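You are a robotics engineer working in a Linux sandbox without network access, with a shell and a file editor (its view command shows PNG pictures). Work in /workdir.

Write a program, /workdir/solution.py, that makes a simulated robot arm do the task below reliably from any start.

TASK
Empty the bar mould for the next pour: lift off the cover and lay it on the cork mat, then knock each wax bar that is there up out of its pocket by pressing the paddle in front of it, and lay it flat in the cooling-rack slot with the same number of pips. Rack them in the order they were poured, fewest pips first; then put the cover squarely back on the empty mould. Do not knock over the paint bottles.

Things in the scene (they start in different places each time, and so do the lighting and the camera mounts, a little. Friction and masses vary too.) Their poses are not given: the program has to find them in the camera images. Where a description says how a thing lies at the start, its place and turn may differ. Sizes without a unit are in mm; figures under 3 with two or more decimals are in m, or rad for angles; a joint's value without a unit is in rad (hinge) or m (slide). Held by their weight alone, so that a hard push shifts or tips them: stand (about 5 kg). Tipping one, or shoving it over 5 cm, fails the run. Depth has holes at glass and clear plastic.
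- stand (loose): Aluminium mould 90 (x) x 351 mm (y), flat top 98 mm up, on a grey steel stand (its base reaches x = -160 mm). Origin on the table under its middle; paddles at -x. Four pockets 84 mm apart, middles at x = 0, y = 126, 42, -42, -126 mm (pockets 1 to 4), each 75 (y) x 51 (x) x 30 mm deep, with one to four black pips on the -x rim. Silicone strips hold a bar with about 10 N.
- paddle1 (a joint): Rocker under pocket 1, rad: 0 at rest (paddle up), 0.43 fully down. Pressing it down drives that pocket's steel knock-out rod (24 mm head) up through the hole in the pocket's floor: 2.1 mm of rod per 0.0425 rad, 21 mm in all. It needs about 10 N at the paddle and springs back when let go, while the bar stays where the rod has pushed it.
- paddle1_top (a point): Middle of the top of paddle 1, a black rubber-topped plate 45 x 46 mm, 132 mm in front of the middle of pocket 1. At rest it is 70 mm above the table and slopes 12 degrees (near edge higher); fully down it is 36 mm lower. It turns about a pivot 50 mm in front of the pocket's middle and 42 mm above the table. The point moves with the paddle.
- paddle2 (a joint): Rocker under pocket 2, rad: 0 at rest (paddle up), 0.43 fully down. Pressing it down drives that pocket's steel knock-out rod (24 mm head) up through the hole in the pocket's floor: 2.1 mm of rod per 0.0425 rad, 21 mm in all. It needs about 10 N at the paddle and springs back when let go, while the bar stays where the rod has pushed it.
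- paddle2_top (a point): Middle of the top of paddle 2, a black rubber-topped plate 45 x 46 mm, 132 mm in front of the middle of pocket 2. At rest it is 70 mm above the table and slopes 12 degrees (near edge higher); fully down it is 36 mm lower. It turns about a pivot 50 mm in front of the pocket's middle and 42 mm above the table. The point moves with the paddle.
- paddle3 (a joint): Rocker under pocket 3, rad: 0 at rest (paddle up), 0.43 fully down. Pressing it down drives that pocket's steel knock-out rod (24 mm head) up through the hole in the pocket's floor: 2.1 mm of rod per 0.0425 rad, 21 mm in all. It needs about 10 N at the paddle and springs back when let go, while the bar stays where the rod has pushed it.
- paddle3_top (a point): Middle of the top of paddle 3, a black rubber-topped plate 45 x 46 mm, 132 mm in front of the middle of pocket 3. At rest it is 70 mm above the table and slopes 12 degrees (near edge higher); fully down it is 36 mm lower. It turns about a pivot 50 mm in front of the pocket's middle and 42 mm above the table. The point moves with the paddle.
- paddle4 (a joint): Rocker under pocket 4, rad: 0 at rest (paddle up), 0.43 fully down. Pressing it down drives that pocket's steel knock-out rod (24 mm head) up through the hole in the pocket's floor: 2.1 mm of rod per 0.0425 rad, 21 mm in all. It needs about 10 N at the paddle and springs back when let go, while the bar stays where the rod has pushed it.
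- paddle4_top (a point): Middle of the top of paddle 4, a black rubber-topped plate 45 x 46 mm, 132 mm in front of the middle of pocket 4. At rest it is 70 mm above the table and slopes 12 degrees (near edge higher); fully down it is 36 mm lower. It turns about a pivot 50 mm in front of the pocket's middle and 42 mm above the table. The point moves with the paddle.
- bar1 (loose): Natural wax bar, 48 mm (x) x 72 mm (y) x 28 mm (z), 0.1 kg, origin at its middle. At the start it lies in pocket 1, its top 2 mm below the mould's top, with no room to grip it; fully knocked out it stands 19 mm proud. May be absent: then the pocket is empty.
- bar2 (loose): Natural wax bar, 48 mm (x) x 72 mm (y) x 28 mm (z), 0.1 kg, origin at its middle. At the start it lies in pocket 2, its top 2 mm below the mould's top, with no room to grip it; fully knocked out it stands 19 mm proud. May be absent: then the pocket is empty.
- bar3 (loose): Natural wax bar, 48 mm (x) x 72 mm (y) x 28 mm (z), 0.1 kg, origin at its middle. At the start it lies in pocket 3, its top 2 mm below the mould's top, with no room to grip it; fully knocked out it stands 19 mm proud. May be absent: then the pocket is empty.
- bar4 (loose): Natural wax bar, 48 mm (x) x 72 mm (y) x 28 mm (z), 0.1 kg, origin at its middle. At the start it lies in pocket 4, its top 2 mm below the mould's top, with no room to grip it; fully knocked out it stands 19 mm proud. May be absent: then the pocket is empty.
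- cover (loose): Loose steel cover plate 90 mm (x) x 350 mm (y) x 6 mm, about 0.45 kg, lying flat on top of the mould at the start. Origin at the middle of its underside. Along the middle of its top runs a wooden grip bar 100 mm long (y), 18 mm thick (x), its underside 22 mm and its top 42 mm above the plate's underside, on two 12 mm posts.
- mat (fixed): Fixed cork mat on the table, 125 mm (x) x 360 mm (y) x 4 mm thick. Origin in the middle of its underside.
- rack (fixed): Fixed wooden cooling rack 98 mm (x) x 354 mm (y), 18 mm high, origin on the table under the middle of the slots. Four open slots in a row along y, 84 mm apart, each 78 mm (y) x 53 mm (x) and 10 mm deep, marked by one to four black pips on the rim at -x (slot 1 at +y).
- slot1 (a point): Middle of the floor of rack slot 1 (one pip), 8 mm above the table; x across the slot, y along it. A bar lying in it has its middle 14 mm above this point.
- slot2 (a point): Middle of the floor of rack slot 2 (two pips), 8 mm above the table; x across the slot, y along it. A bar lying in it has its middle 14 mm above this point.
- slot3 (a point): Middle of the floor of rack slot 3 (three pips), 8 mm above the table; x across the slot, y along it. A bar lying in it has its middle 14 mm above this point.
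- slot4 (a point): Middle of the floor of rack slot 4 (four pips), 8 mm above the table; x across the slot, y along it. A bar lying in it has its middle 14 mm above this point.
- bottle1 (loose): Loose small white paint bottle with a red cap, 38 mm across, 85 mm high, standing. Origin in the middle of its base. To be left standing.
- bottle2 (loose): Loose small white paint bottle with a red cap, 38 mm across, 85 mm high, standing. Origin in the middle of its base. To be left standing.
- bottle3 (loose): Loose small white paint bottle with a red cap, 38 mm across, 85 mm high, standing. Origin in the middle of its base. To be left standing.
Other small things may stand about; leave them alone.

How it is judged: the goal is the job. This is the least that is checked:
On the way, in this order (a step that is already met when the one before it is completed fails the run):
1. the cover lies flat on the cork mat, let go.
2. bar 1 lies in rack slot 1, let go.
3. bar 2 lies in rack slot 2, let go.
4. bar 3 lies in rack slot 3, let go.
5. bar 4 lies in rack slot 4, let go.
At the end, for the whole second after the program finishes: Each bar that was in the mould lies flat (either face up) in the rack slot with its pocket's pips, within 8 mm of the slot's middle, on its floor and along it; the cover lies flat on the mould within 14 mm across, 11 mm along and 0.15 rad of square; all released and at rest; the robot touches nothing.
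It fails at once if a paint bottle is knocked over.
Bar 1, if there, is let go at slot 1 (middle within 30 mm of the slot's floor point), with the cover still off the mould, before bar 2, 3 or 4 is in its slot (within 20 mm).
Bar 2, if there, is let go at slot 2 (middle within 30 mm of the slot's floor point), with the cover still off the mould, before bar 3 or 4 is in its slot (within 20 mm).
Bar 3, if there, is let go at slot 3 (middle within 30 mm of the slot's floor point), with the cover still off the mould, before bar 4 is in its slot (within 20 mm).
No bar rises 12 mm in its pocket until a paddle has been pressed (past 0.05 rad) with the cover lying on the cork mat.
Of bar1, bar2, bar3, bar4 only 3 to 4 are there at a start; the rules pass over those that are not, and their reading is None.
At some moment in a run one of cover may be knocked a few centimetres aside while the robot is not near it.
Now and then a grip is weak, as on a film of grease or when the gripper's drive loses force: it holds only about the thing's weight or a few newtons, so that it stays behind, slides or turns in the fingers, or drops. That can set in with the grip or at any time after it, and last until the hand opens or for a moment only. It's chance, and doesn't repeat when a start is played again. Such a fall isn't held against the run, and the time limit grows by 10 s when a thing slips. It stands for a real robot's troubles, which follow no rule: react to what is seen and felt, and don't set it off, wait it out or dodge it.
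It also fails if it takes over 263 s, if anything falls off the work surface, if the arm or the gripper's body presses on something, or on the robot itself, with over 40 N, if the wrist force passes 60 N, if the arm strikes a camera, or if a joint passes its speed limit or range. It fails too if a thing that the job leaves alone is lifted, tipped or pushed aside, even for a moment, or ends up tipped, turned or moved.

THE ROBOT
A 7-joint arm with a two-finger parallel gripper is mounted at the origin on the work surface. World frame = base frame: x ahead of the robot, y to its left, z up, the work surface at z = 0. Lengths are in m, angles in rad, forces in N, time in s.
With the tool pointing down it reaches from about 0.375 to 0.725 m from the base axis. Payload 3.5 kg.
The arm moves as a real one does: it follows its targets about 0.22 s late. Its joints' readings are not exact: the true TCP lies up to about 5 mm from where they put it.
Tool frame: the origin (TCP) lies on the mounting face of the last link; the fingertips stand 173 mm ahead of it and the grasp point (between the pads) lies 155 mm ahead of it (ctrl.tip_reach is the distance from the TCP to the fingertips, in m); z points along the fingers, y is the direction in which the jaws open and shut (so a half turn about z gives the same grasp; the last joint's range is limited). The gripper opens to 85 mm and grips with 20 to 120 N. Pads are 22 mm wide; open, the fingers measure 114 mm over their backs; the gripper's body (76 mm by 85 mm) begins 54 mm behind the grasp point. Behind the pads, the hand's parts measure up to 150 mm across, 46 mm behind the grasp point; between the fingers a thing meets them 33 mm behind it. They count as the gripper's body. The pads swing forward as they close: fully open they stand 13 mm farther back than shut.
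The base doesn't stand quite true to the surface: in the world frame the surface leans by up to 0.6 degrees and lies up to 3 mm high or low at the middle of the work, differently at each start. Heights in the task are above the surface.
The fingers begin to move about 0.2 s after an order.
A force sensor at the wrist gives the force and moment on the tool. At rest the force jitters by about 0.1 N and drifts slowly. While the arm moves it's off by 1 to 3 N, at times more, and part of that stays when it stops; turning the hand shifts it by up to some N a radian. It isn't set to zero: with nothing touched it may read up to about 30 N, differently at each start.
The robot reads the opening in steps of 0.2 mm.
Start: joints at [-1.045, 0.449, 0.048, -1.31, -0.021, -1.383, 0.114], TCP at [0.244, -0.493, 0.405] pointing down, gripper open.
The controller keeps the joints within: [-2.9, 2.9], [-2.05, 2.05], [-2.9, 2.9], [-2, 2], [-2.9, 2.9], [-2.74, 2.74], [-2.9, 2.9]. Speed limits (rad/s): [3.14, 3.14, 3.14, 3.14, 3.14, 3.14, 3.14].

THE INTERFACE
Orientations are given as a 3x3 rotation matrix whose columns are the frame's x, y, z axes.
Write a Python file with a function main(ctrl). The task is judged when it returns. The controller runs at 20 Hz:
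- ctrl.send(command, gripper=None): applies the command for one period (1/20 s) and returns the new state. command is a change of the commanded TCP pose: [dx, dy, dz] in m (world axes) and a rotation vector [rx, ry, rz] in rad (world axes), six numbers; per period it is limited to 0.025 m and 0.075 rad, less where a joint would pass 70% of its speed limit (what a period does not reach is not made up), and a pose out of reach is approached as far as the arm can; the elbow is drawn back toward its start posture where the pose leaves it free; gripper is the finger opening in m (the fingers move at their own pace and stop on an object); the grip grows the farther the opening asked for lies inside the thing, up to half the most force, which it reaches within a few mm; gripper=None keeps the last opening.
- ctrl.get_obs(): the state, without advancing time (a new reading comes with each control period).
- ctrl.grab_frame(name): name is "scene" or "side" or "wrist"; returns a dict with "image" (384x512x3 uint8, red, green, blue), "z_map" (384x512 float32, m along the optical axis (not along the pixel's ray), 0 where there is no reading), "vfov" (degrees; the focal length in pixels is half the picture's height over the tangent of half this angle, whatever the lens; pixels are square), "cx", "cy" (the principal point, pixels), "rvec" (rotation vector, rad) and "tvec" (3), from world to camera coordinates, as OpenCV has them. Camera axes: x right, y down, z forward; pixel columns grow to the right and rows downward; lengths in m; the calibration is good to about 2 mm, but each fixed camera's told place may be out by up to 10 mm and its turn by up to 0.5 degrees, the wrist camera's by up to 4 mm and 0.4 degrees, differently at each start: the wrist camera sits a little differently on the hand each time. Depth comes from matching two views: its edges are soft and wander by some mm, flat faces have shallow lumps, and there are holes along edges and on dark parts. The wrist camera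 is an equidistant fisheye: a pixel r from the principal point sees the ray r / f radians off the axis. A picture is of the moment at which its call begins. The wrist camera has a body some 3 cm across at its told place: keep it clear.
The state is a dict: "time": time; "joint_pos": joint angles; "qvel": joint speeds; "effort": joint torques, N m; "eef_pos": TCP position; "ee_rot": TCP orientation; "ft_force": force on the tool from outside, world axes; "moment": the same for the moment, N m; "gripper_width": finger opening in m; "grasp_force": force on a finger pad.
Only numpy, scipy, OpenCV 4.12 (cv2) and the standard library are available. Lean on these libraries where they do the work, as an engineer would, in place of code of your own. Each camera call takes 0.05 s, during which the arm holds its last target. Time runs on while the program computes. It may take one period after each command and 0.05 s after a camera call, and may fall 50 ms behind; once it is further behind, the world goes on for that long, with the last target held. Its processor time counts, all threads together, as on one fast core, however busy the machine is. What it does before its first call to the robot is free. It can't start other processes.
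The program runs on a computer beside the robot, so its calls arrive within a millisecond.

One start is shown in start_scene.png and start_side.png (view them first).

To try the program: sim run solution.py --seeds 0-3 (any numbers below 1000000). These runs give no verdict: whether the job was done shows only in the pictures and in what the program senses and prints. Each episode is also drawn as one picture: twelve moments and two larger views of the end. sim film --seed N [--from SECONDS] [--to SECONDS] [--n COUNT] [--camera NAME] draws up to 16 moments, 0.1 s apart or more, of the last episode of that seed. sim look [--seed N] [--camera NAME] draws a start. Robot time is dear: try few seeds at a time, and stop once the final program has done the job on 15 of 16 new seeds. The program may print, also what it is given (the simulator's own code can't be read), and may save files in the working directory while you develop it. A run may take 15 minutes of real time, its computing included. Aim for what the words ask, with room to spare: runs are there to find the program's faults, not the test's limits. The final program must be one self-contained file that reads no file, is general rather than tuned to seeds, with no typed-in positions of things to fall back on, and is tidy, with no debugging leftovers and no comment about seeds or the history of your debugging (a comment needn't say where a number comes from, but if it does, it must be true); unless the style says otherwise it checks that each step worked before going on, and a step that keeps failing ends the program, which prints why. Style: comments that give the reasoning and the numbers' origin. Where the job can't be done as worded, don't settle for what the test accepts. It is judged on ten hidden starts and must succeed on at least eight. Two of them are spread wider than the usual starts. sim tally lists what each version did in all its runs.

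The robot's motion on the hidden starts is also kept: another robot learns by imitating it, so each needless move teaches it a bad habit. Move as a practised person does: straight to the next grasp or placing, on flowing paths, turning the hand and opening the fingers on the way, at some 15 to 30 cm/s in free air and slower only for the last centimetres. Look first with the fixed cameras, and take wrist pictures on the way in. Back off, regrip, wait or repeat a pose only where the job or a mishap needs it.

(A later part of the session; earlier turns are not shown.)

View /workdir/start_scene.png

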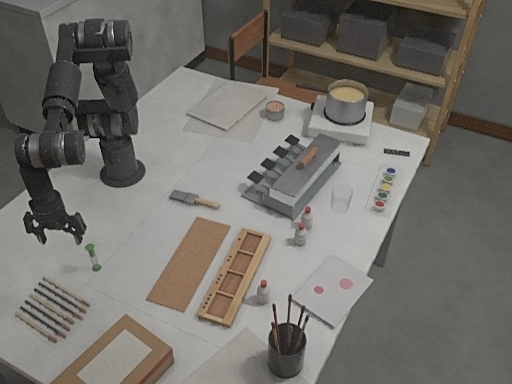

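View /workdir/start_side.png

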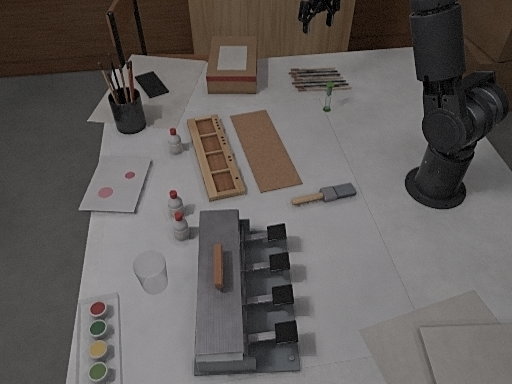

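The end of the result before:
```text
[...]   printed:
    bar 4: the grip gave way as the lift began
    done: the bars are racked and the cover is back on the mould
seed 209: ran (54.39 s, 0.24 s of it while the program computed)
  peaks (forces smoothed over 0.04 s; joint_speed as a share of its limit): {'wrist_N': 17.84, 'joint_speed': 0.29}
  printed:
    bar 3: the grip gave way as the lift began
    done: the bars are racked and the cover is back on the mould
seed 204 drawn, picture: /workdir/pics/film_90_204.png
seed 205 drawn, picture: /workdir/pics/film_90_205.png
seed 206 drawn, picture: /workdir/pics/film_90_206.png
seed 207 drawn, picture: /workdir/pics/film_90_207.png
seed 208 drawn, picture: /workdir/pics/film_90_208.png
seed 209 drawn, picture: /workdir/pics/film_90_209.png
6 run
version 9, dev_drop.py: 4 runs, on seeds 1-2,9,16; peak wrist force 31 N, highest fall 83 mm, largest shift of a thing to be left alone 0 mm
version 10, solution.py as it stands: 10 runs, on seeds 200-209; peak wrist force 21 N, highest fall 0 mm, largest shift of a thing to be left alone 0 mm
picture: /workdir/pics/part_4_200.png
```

```bash
cd /workdir && cat > ends.py <<'E'
import sys,cv2,glob,numpy as np
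rows=[]
for s in sys.argv[1:]:
    im=cv2.imread(sorted(glob.glob(f'pics/film_*_{s}.png'))[-1])
    a=cv2.resize(im[0:225,0:300],(400,300));b=cv2.resize(im[450:675,900:1200],(400,300))
    c=cv2.resize(im[675:,:600],(400,300));d=cv2.resize(im[675:,600:],(400,300))
    r=np.hstack([a,b,c,d]);cv2.putText(r,s,(5,290),0,.8,(0,255,255),2);rows.append(r)
cv2.imwrite('ends.png',np.vstack(rows))
E
python3 ends.py 204 205 206 207 208 209
```

View /workdir/ends.png

View /workdir/pics/film_90_207.png

View /workdir/pics/part_4_200.png

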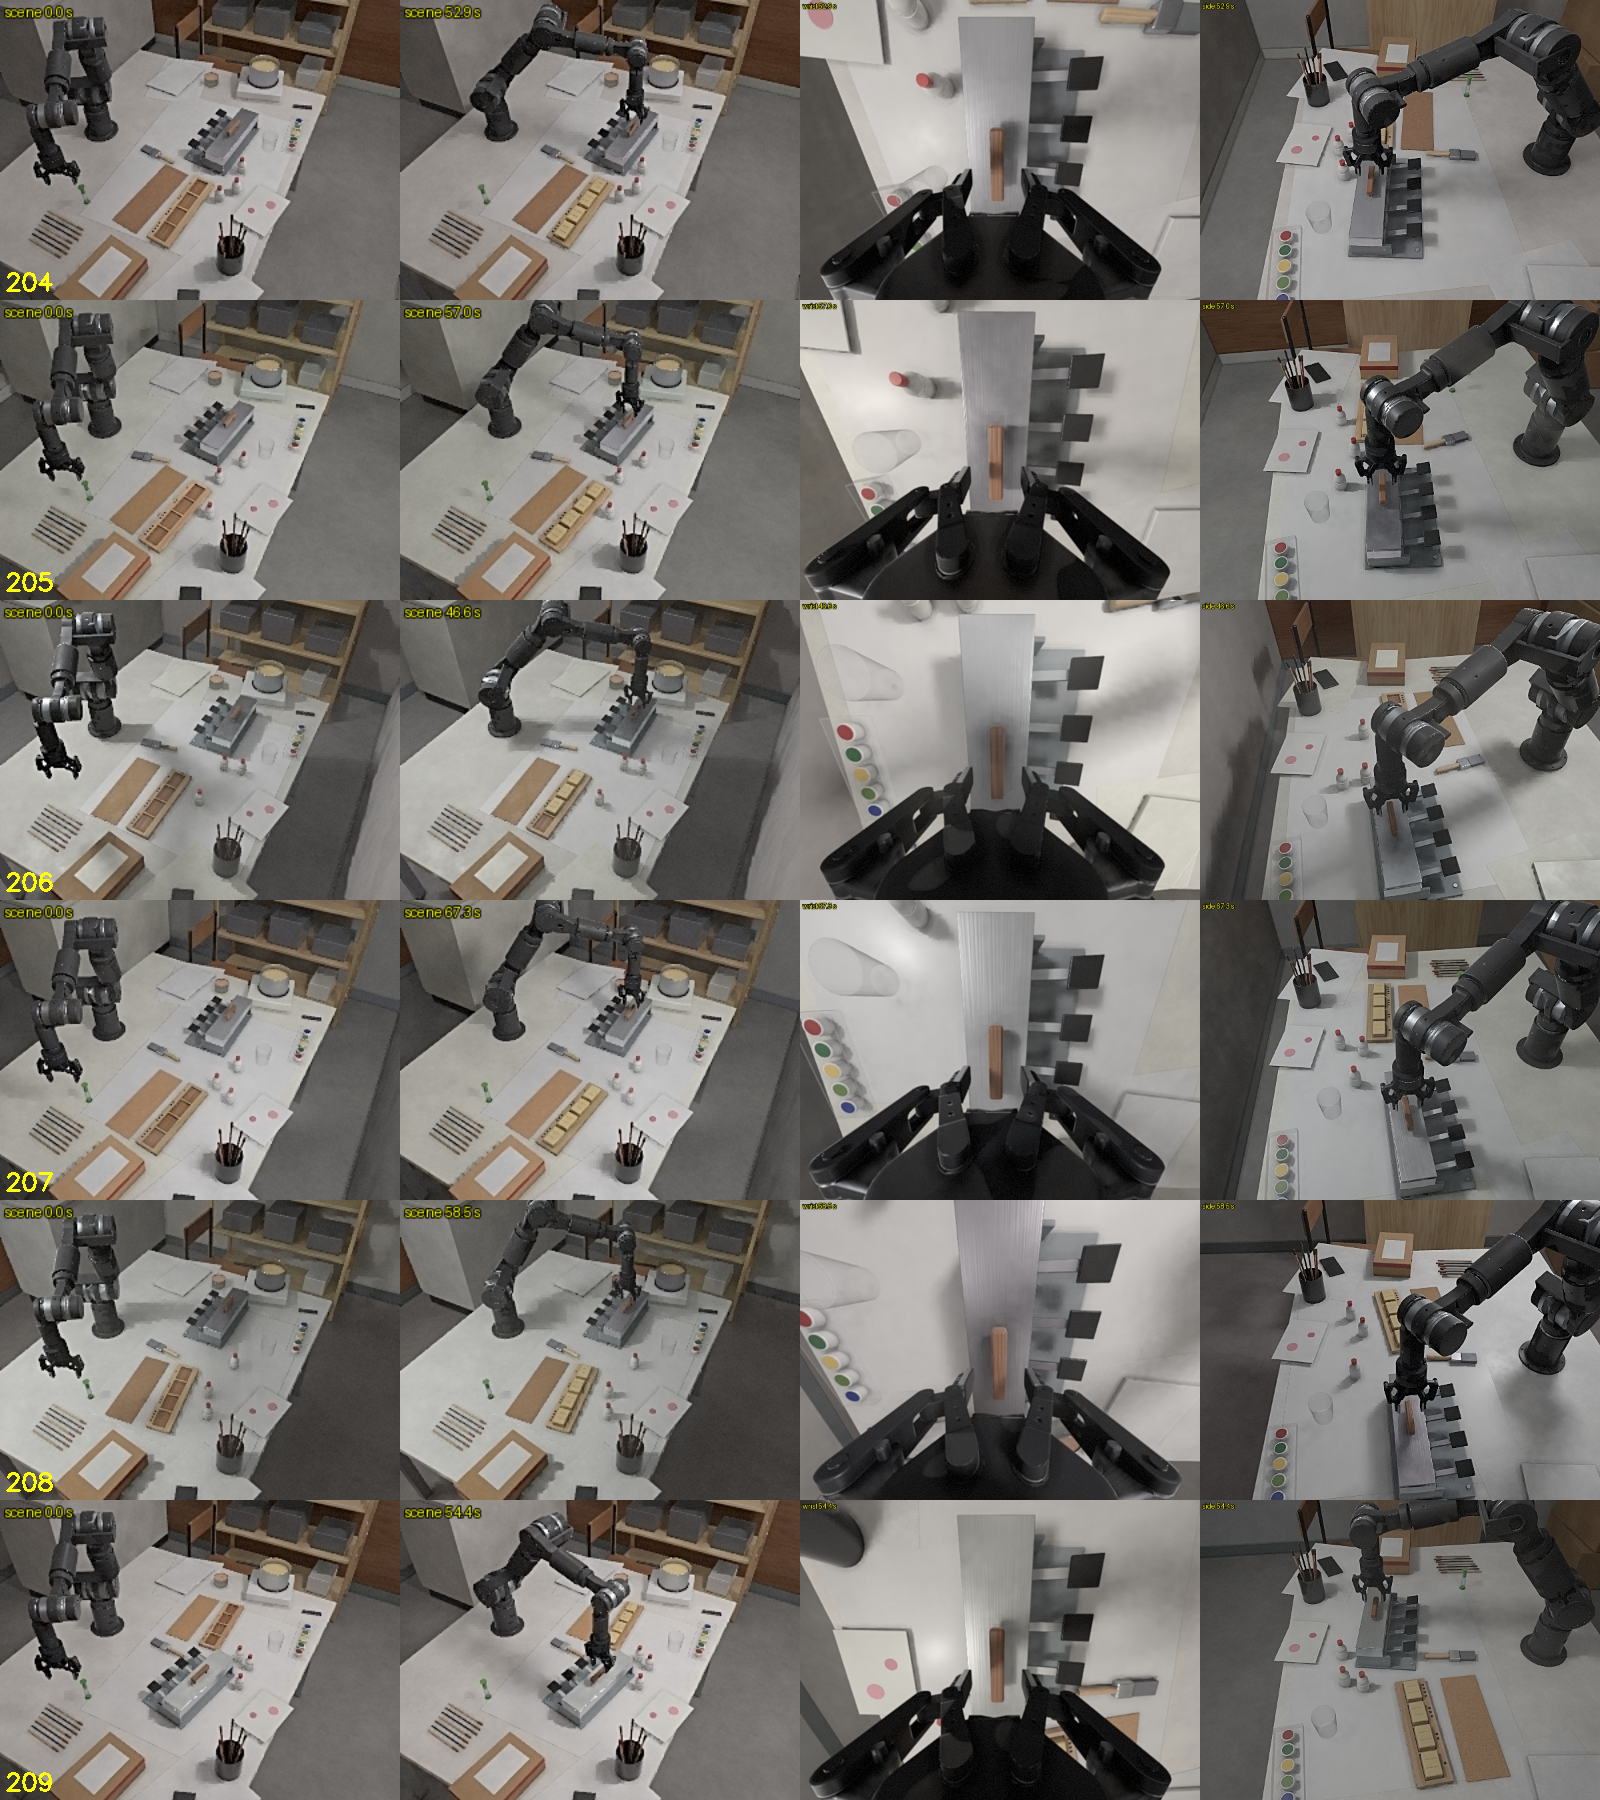

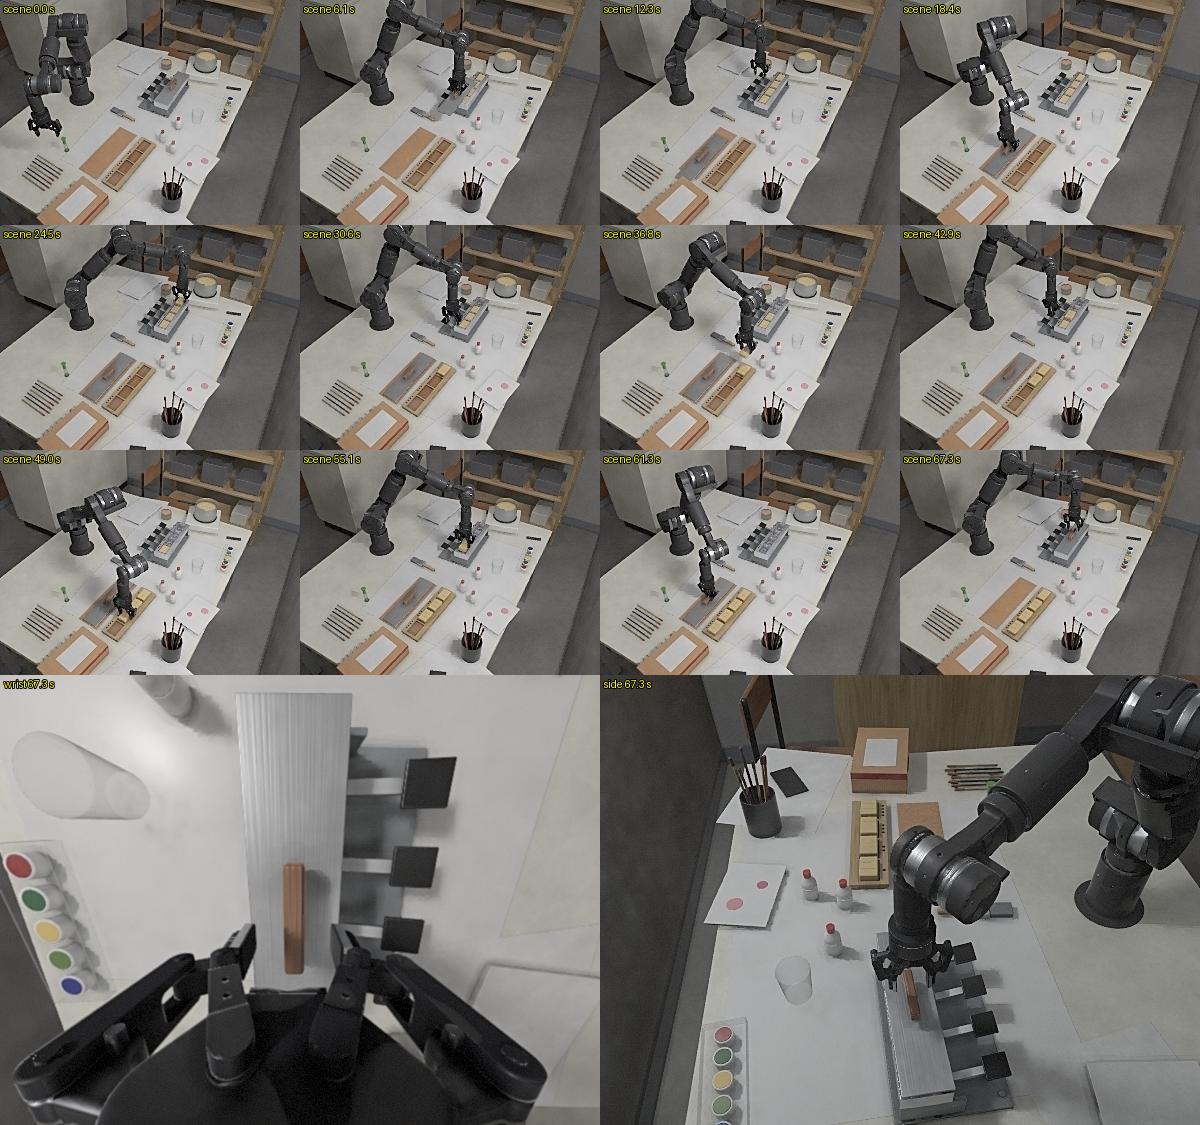

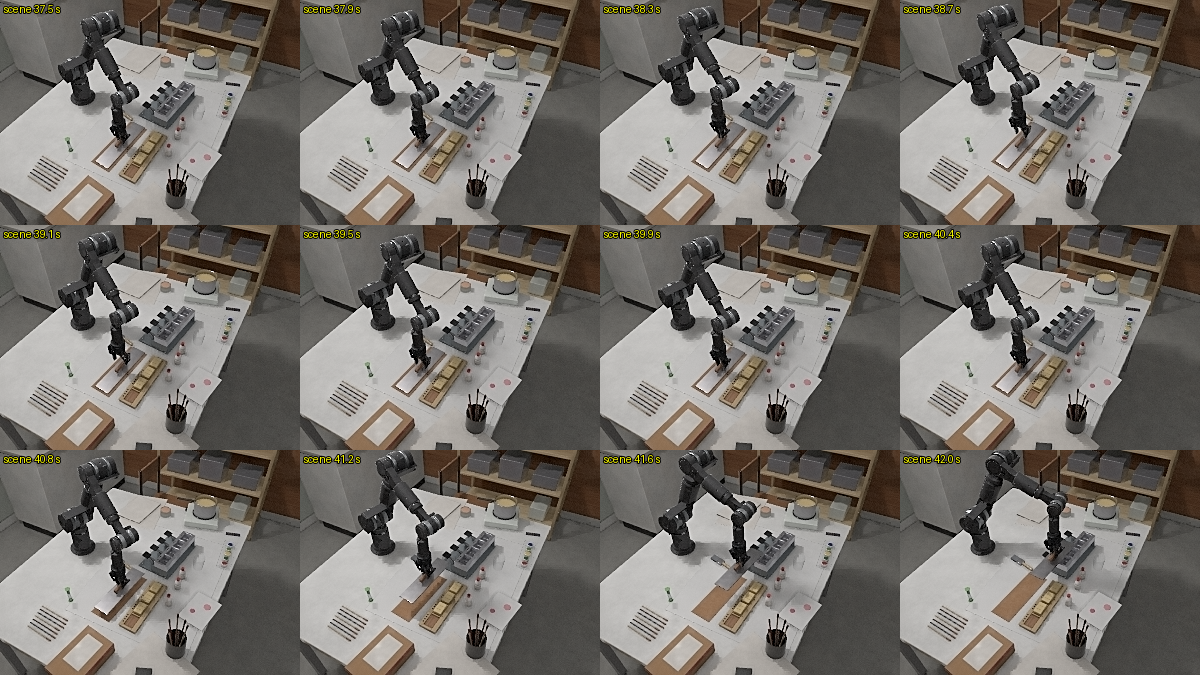

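```bash
cd /workdir && sim run solution.py --seeds 210-215; sim tally | tail -1; python3 ends.py 210 211 212 213 214 215
python3 - <<'E'
import cv2,glob,numpy as np
rows=[]
for s in range(204,216):
    im=cv2.imread(sorted(glob.glob(f'/workdir/pics/film_*_{s}.png'))[-1])
    t=[im[(k//4)*225+50:(k//4)*225+190,(k%4)*300+80:(k%4)*300+220] for k in (2,9,10)]
    r=cv2.resize(np.hstack(t),None,fx=1.8,fy=1.8,interpolation=cv2.INTER_CUBIC);cv2.putText(r,str(s),(5,245),0,.7,(0,0,255),2);rows.append(r)
cv2.imwrite('/workdir/mid.png',np.hstack([np.vstack(rows[:6]),np.vstack(rows[6:])]))
E
```

View /workdir/ends.png

View /workdir/mid.png

```text
seed 210: ran (42.58 s, 0.28 s of it while the program computed)
  peaks (forces smoothed over 0.04 s; joint_speed as a share of its limit): {'wrist_N': 14.88, 'joint_speed': 0.29}
  printed:
    done: the bars are racked and the cover is back on the mould
seed 211: ran (43.07 s, 0.17 s of it while the program computed)
  peaks (forces smoothed over 0.04 s; joint_speed as a share of its limit): {'wrist_N': 17.6, 'joint_speed': 0.33}
  printed:
    done: the bars are racked and the cover is back on the mould
seed 212: ran (53.35 s, 0.3 s of it while the program computed)
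  peaks (forces smoothed over 0.04 s; joint_speed as a share of its limit): {'wrist_N': 14.06, 'joint_speed': 0.3}
  printed:
    done: the bars are racked and the cover is back on the mould
seed 213: ran (45.38 s, 0.33 s of it while the program computed)
  peaks (forces smoothed over 0.04 s; joint_speed as a share of its limit): {'wrist_N': 13.86, 'joint_speed': 0.28}
  printed:
    cover: the grip gave way as the lift began
    done: the bars are racked and the cover is back on the mould
seed 214: ran (54.27 s, 0.22 s of it while the program computed)
  peaks (forces smoothed over 0.04 s; joint_speed as a share of its limit): {'wrist_N': 16.27, 'joint_speed': 0.33}
  printed:
    done: the bars are racked and the cover is back on the mould
seed 215: ran (47.27 s, 0.32 s of it while the program computed)
  peaks (forces smoothed over 0.04 s; joint_speed as a share of its limit): {'wrist_N': 20.9, 'joint_speed': 0.29}
  printed:
    bar 1: the grip gave way as the lift began
    done: the bars are racked and the cover is back on the mould
seed 210 drawn, picture: /workdir/pics/film_96_210.png
seed 211 drawn, picture: /workdir/pics/film_96_211.png
seed 212 drawn, picture: /workdir/pics/film_96_212.png
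seed 213 drawn, picture: /workdir/pics/film_96_213.png
seed 214 drawn, picture: /workdir/pics/film_96_214.png
seed 215 drawn, picture: /workdir/pics/film_96_215.png
6 run
version 10, solution.py as it stands: 16 runs, on seeds 200-215; peak wrist force 21 N, highest fall 0 mm, largest shift of a thing to be left alone 57 mm
```

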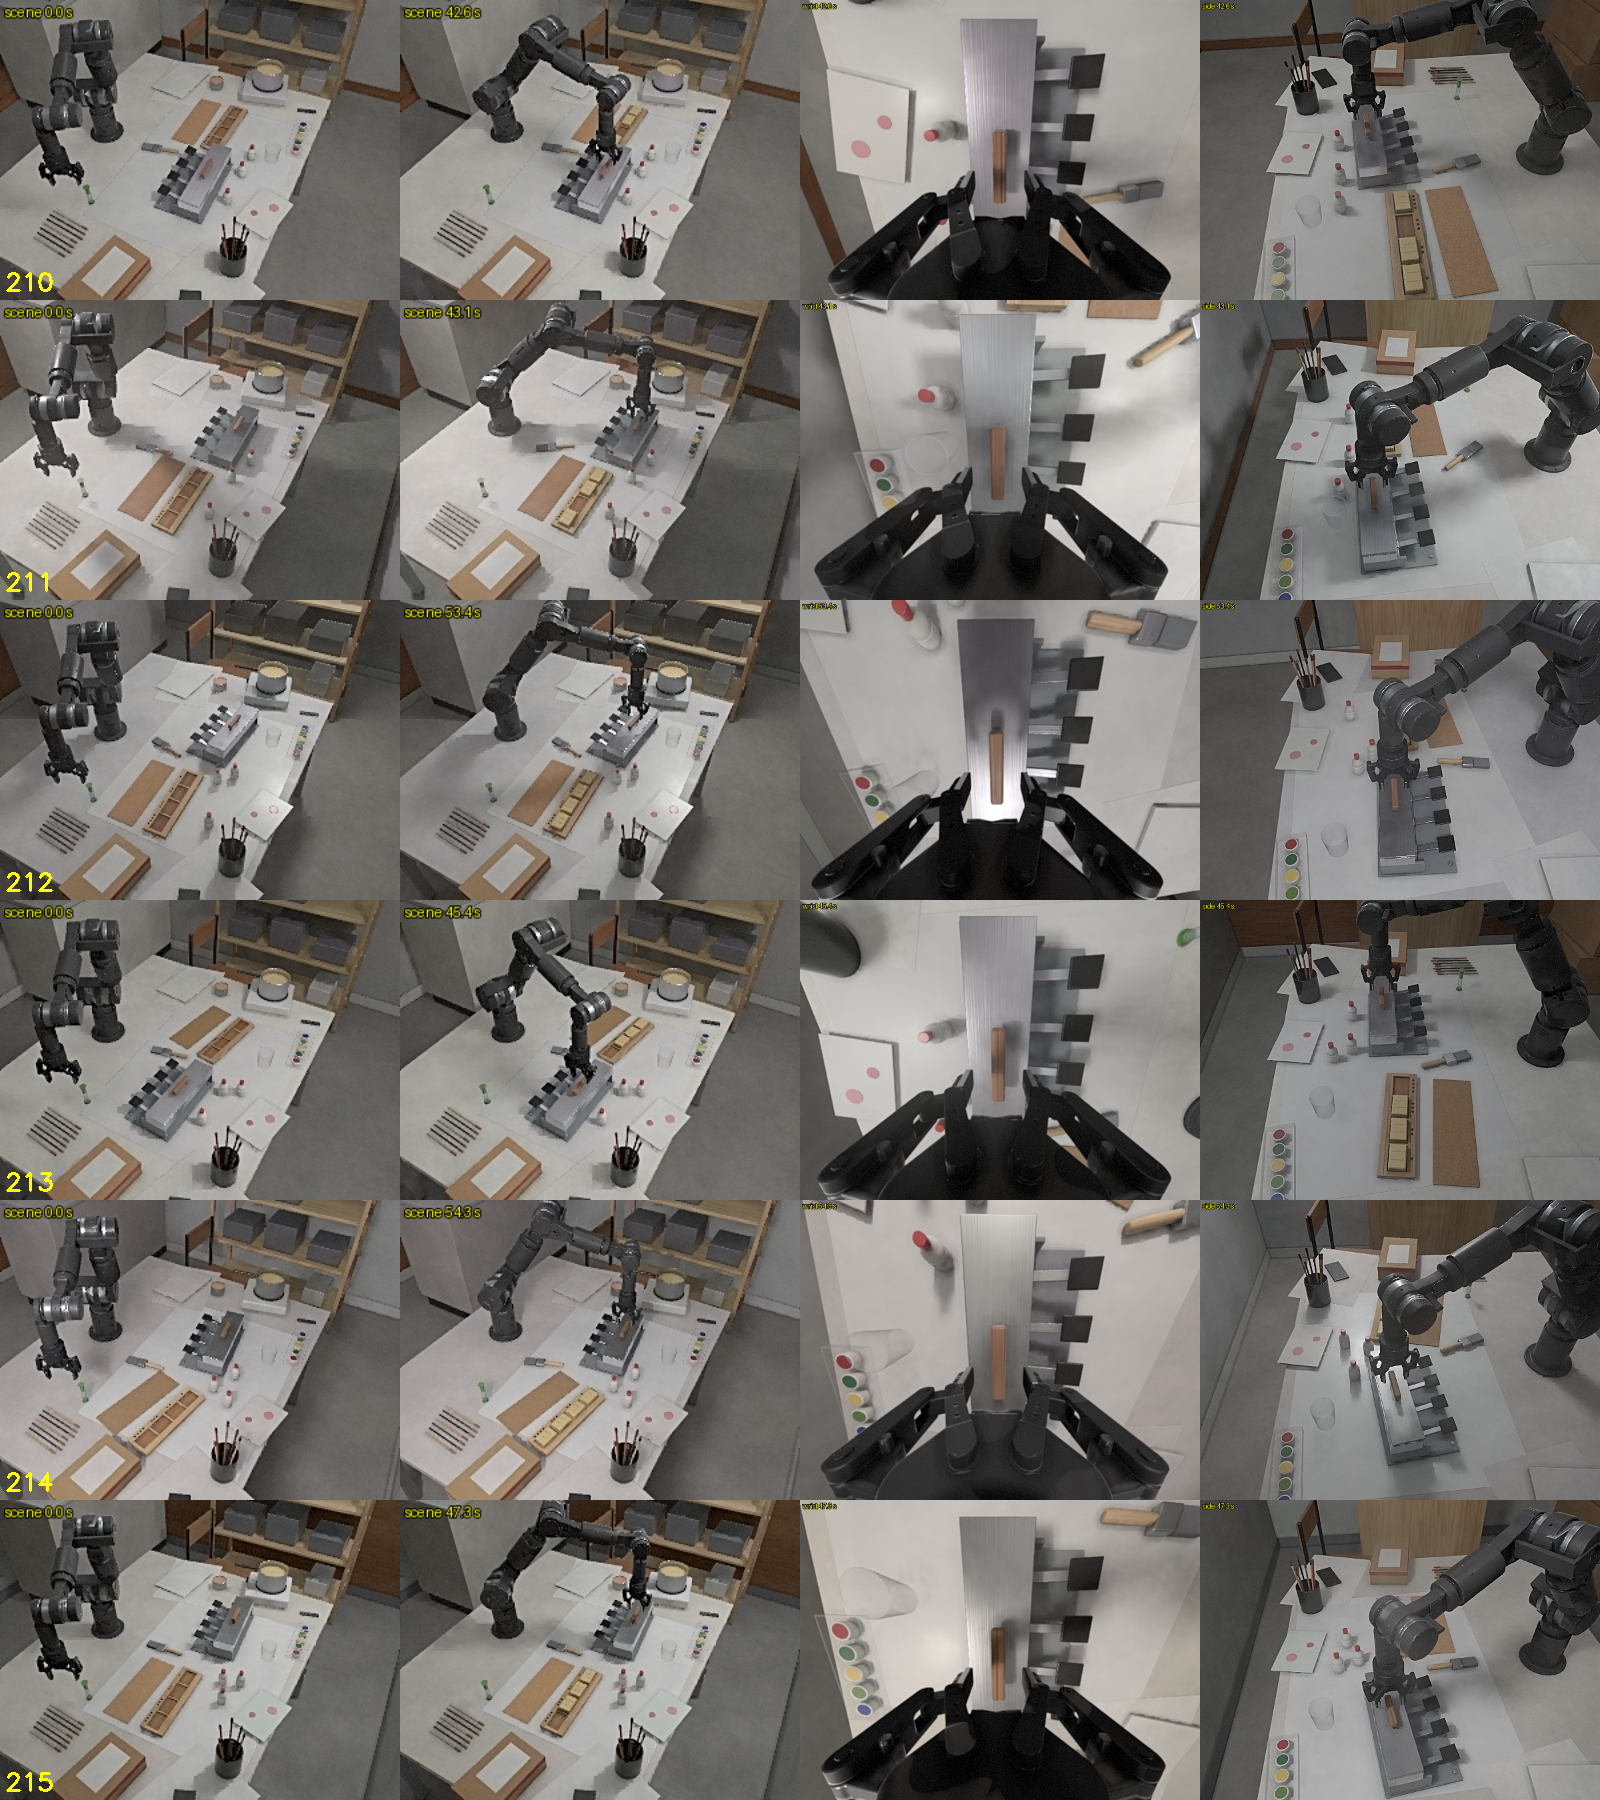

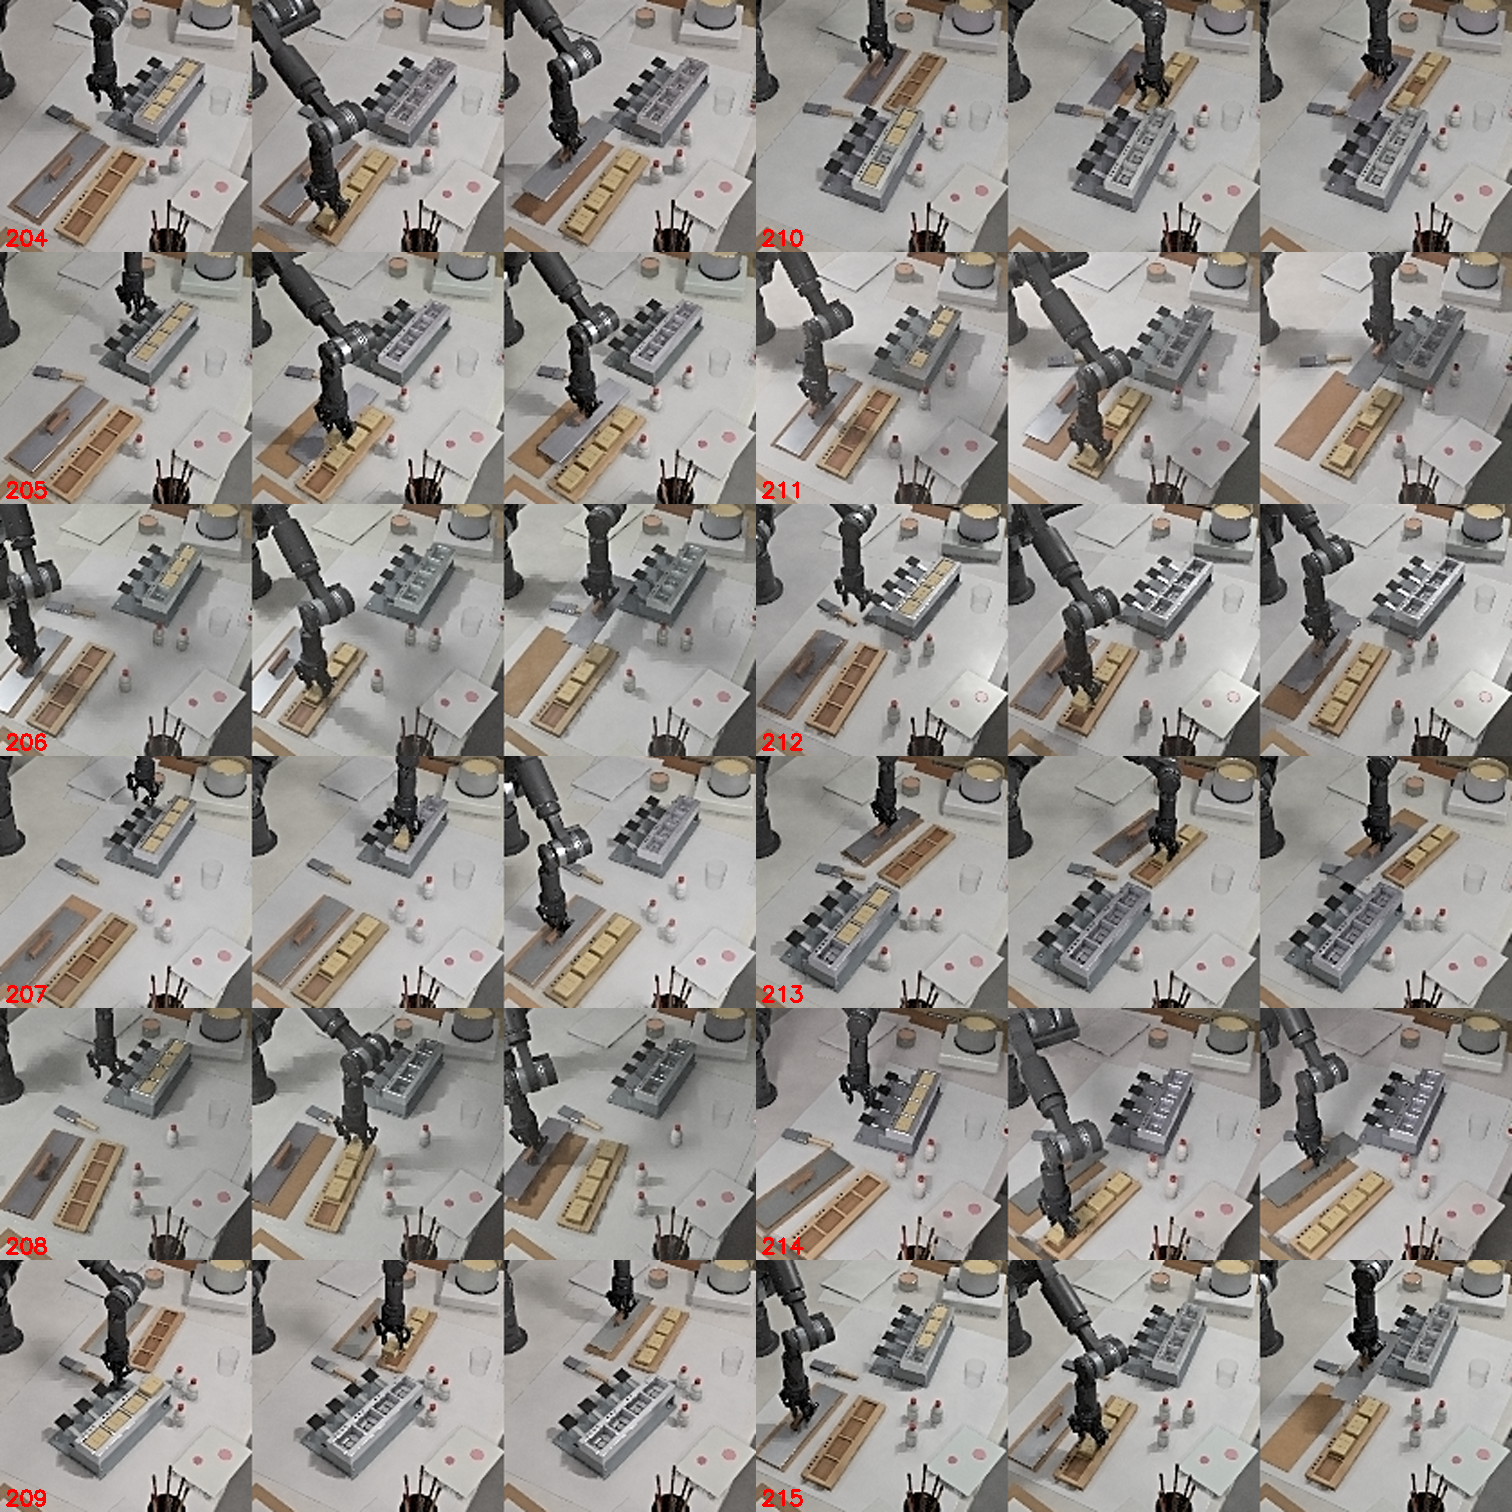

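View /workdir/pics/film_96_211.png

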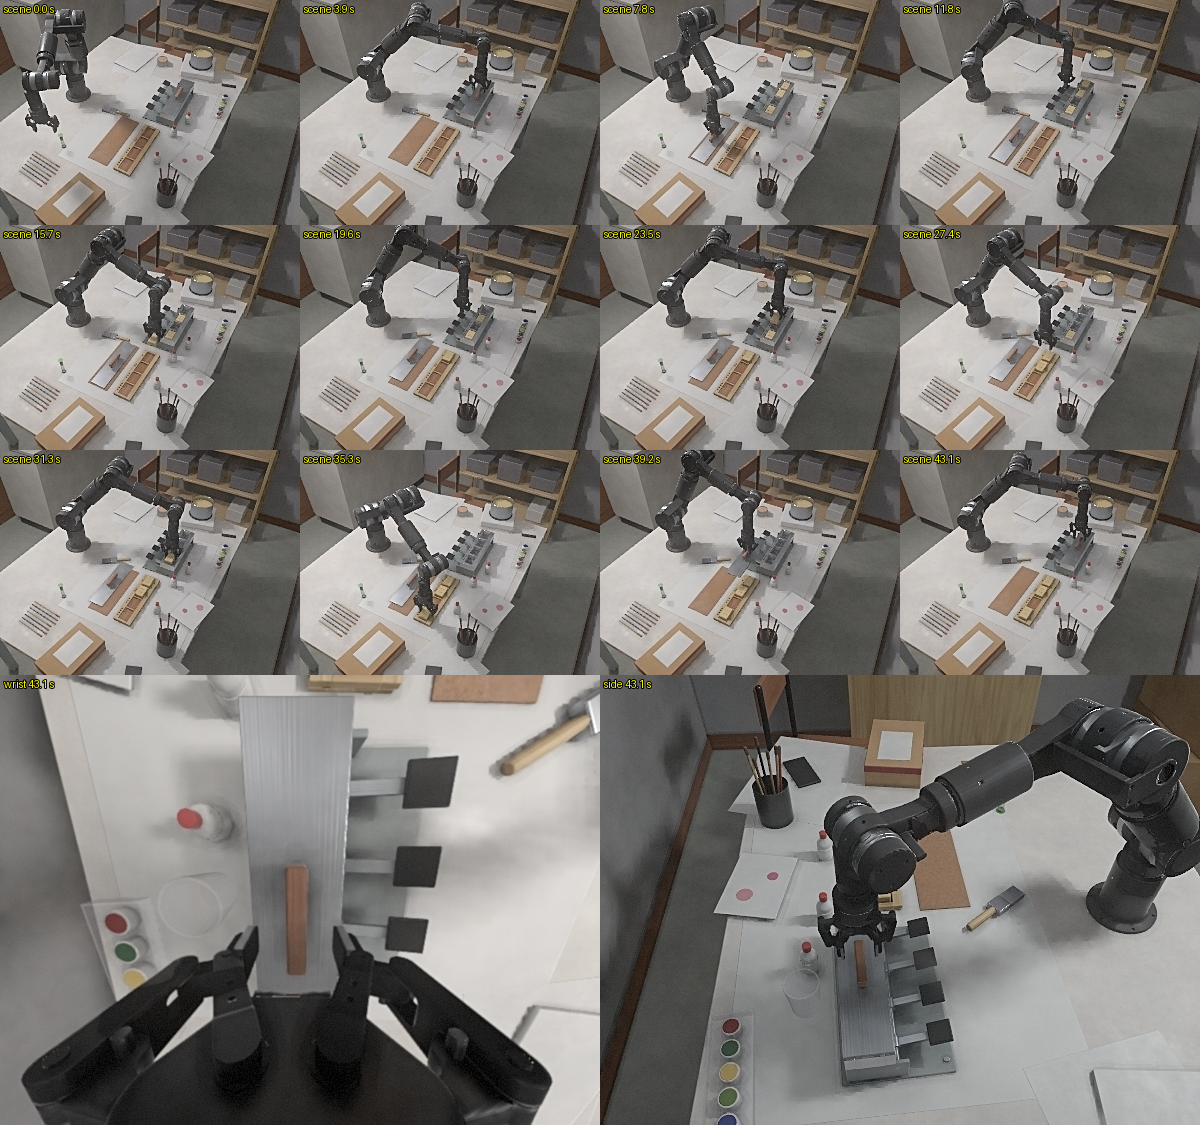

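```bash
cd /workdir && sim film --seed 211 --from 15.7 --to 19.6 --n 16 --camera scene
```

```text
picture: /workdir/pics/part_5_211.png
```

View /workdir/pics/part_5_211.png

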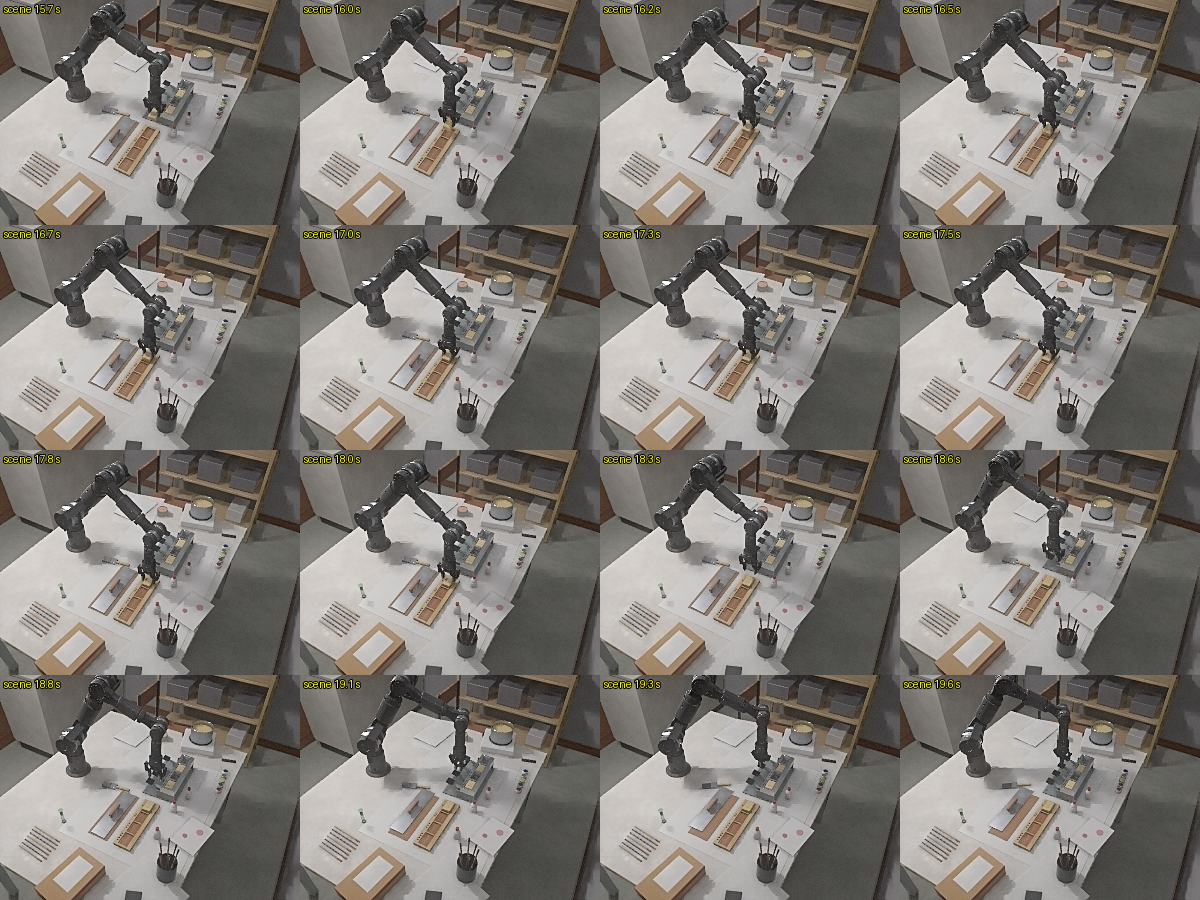

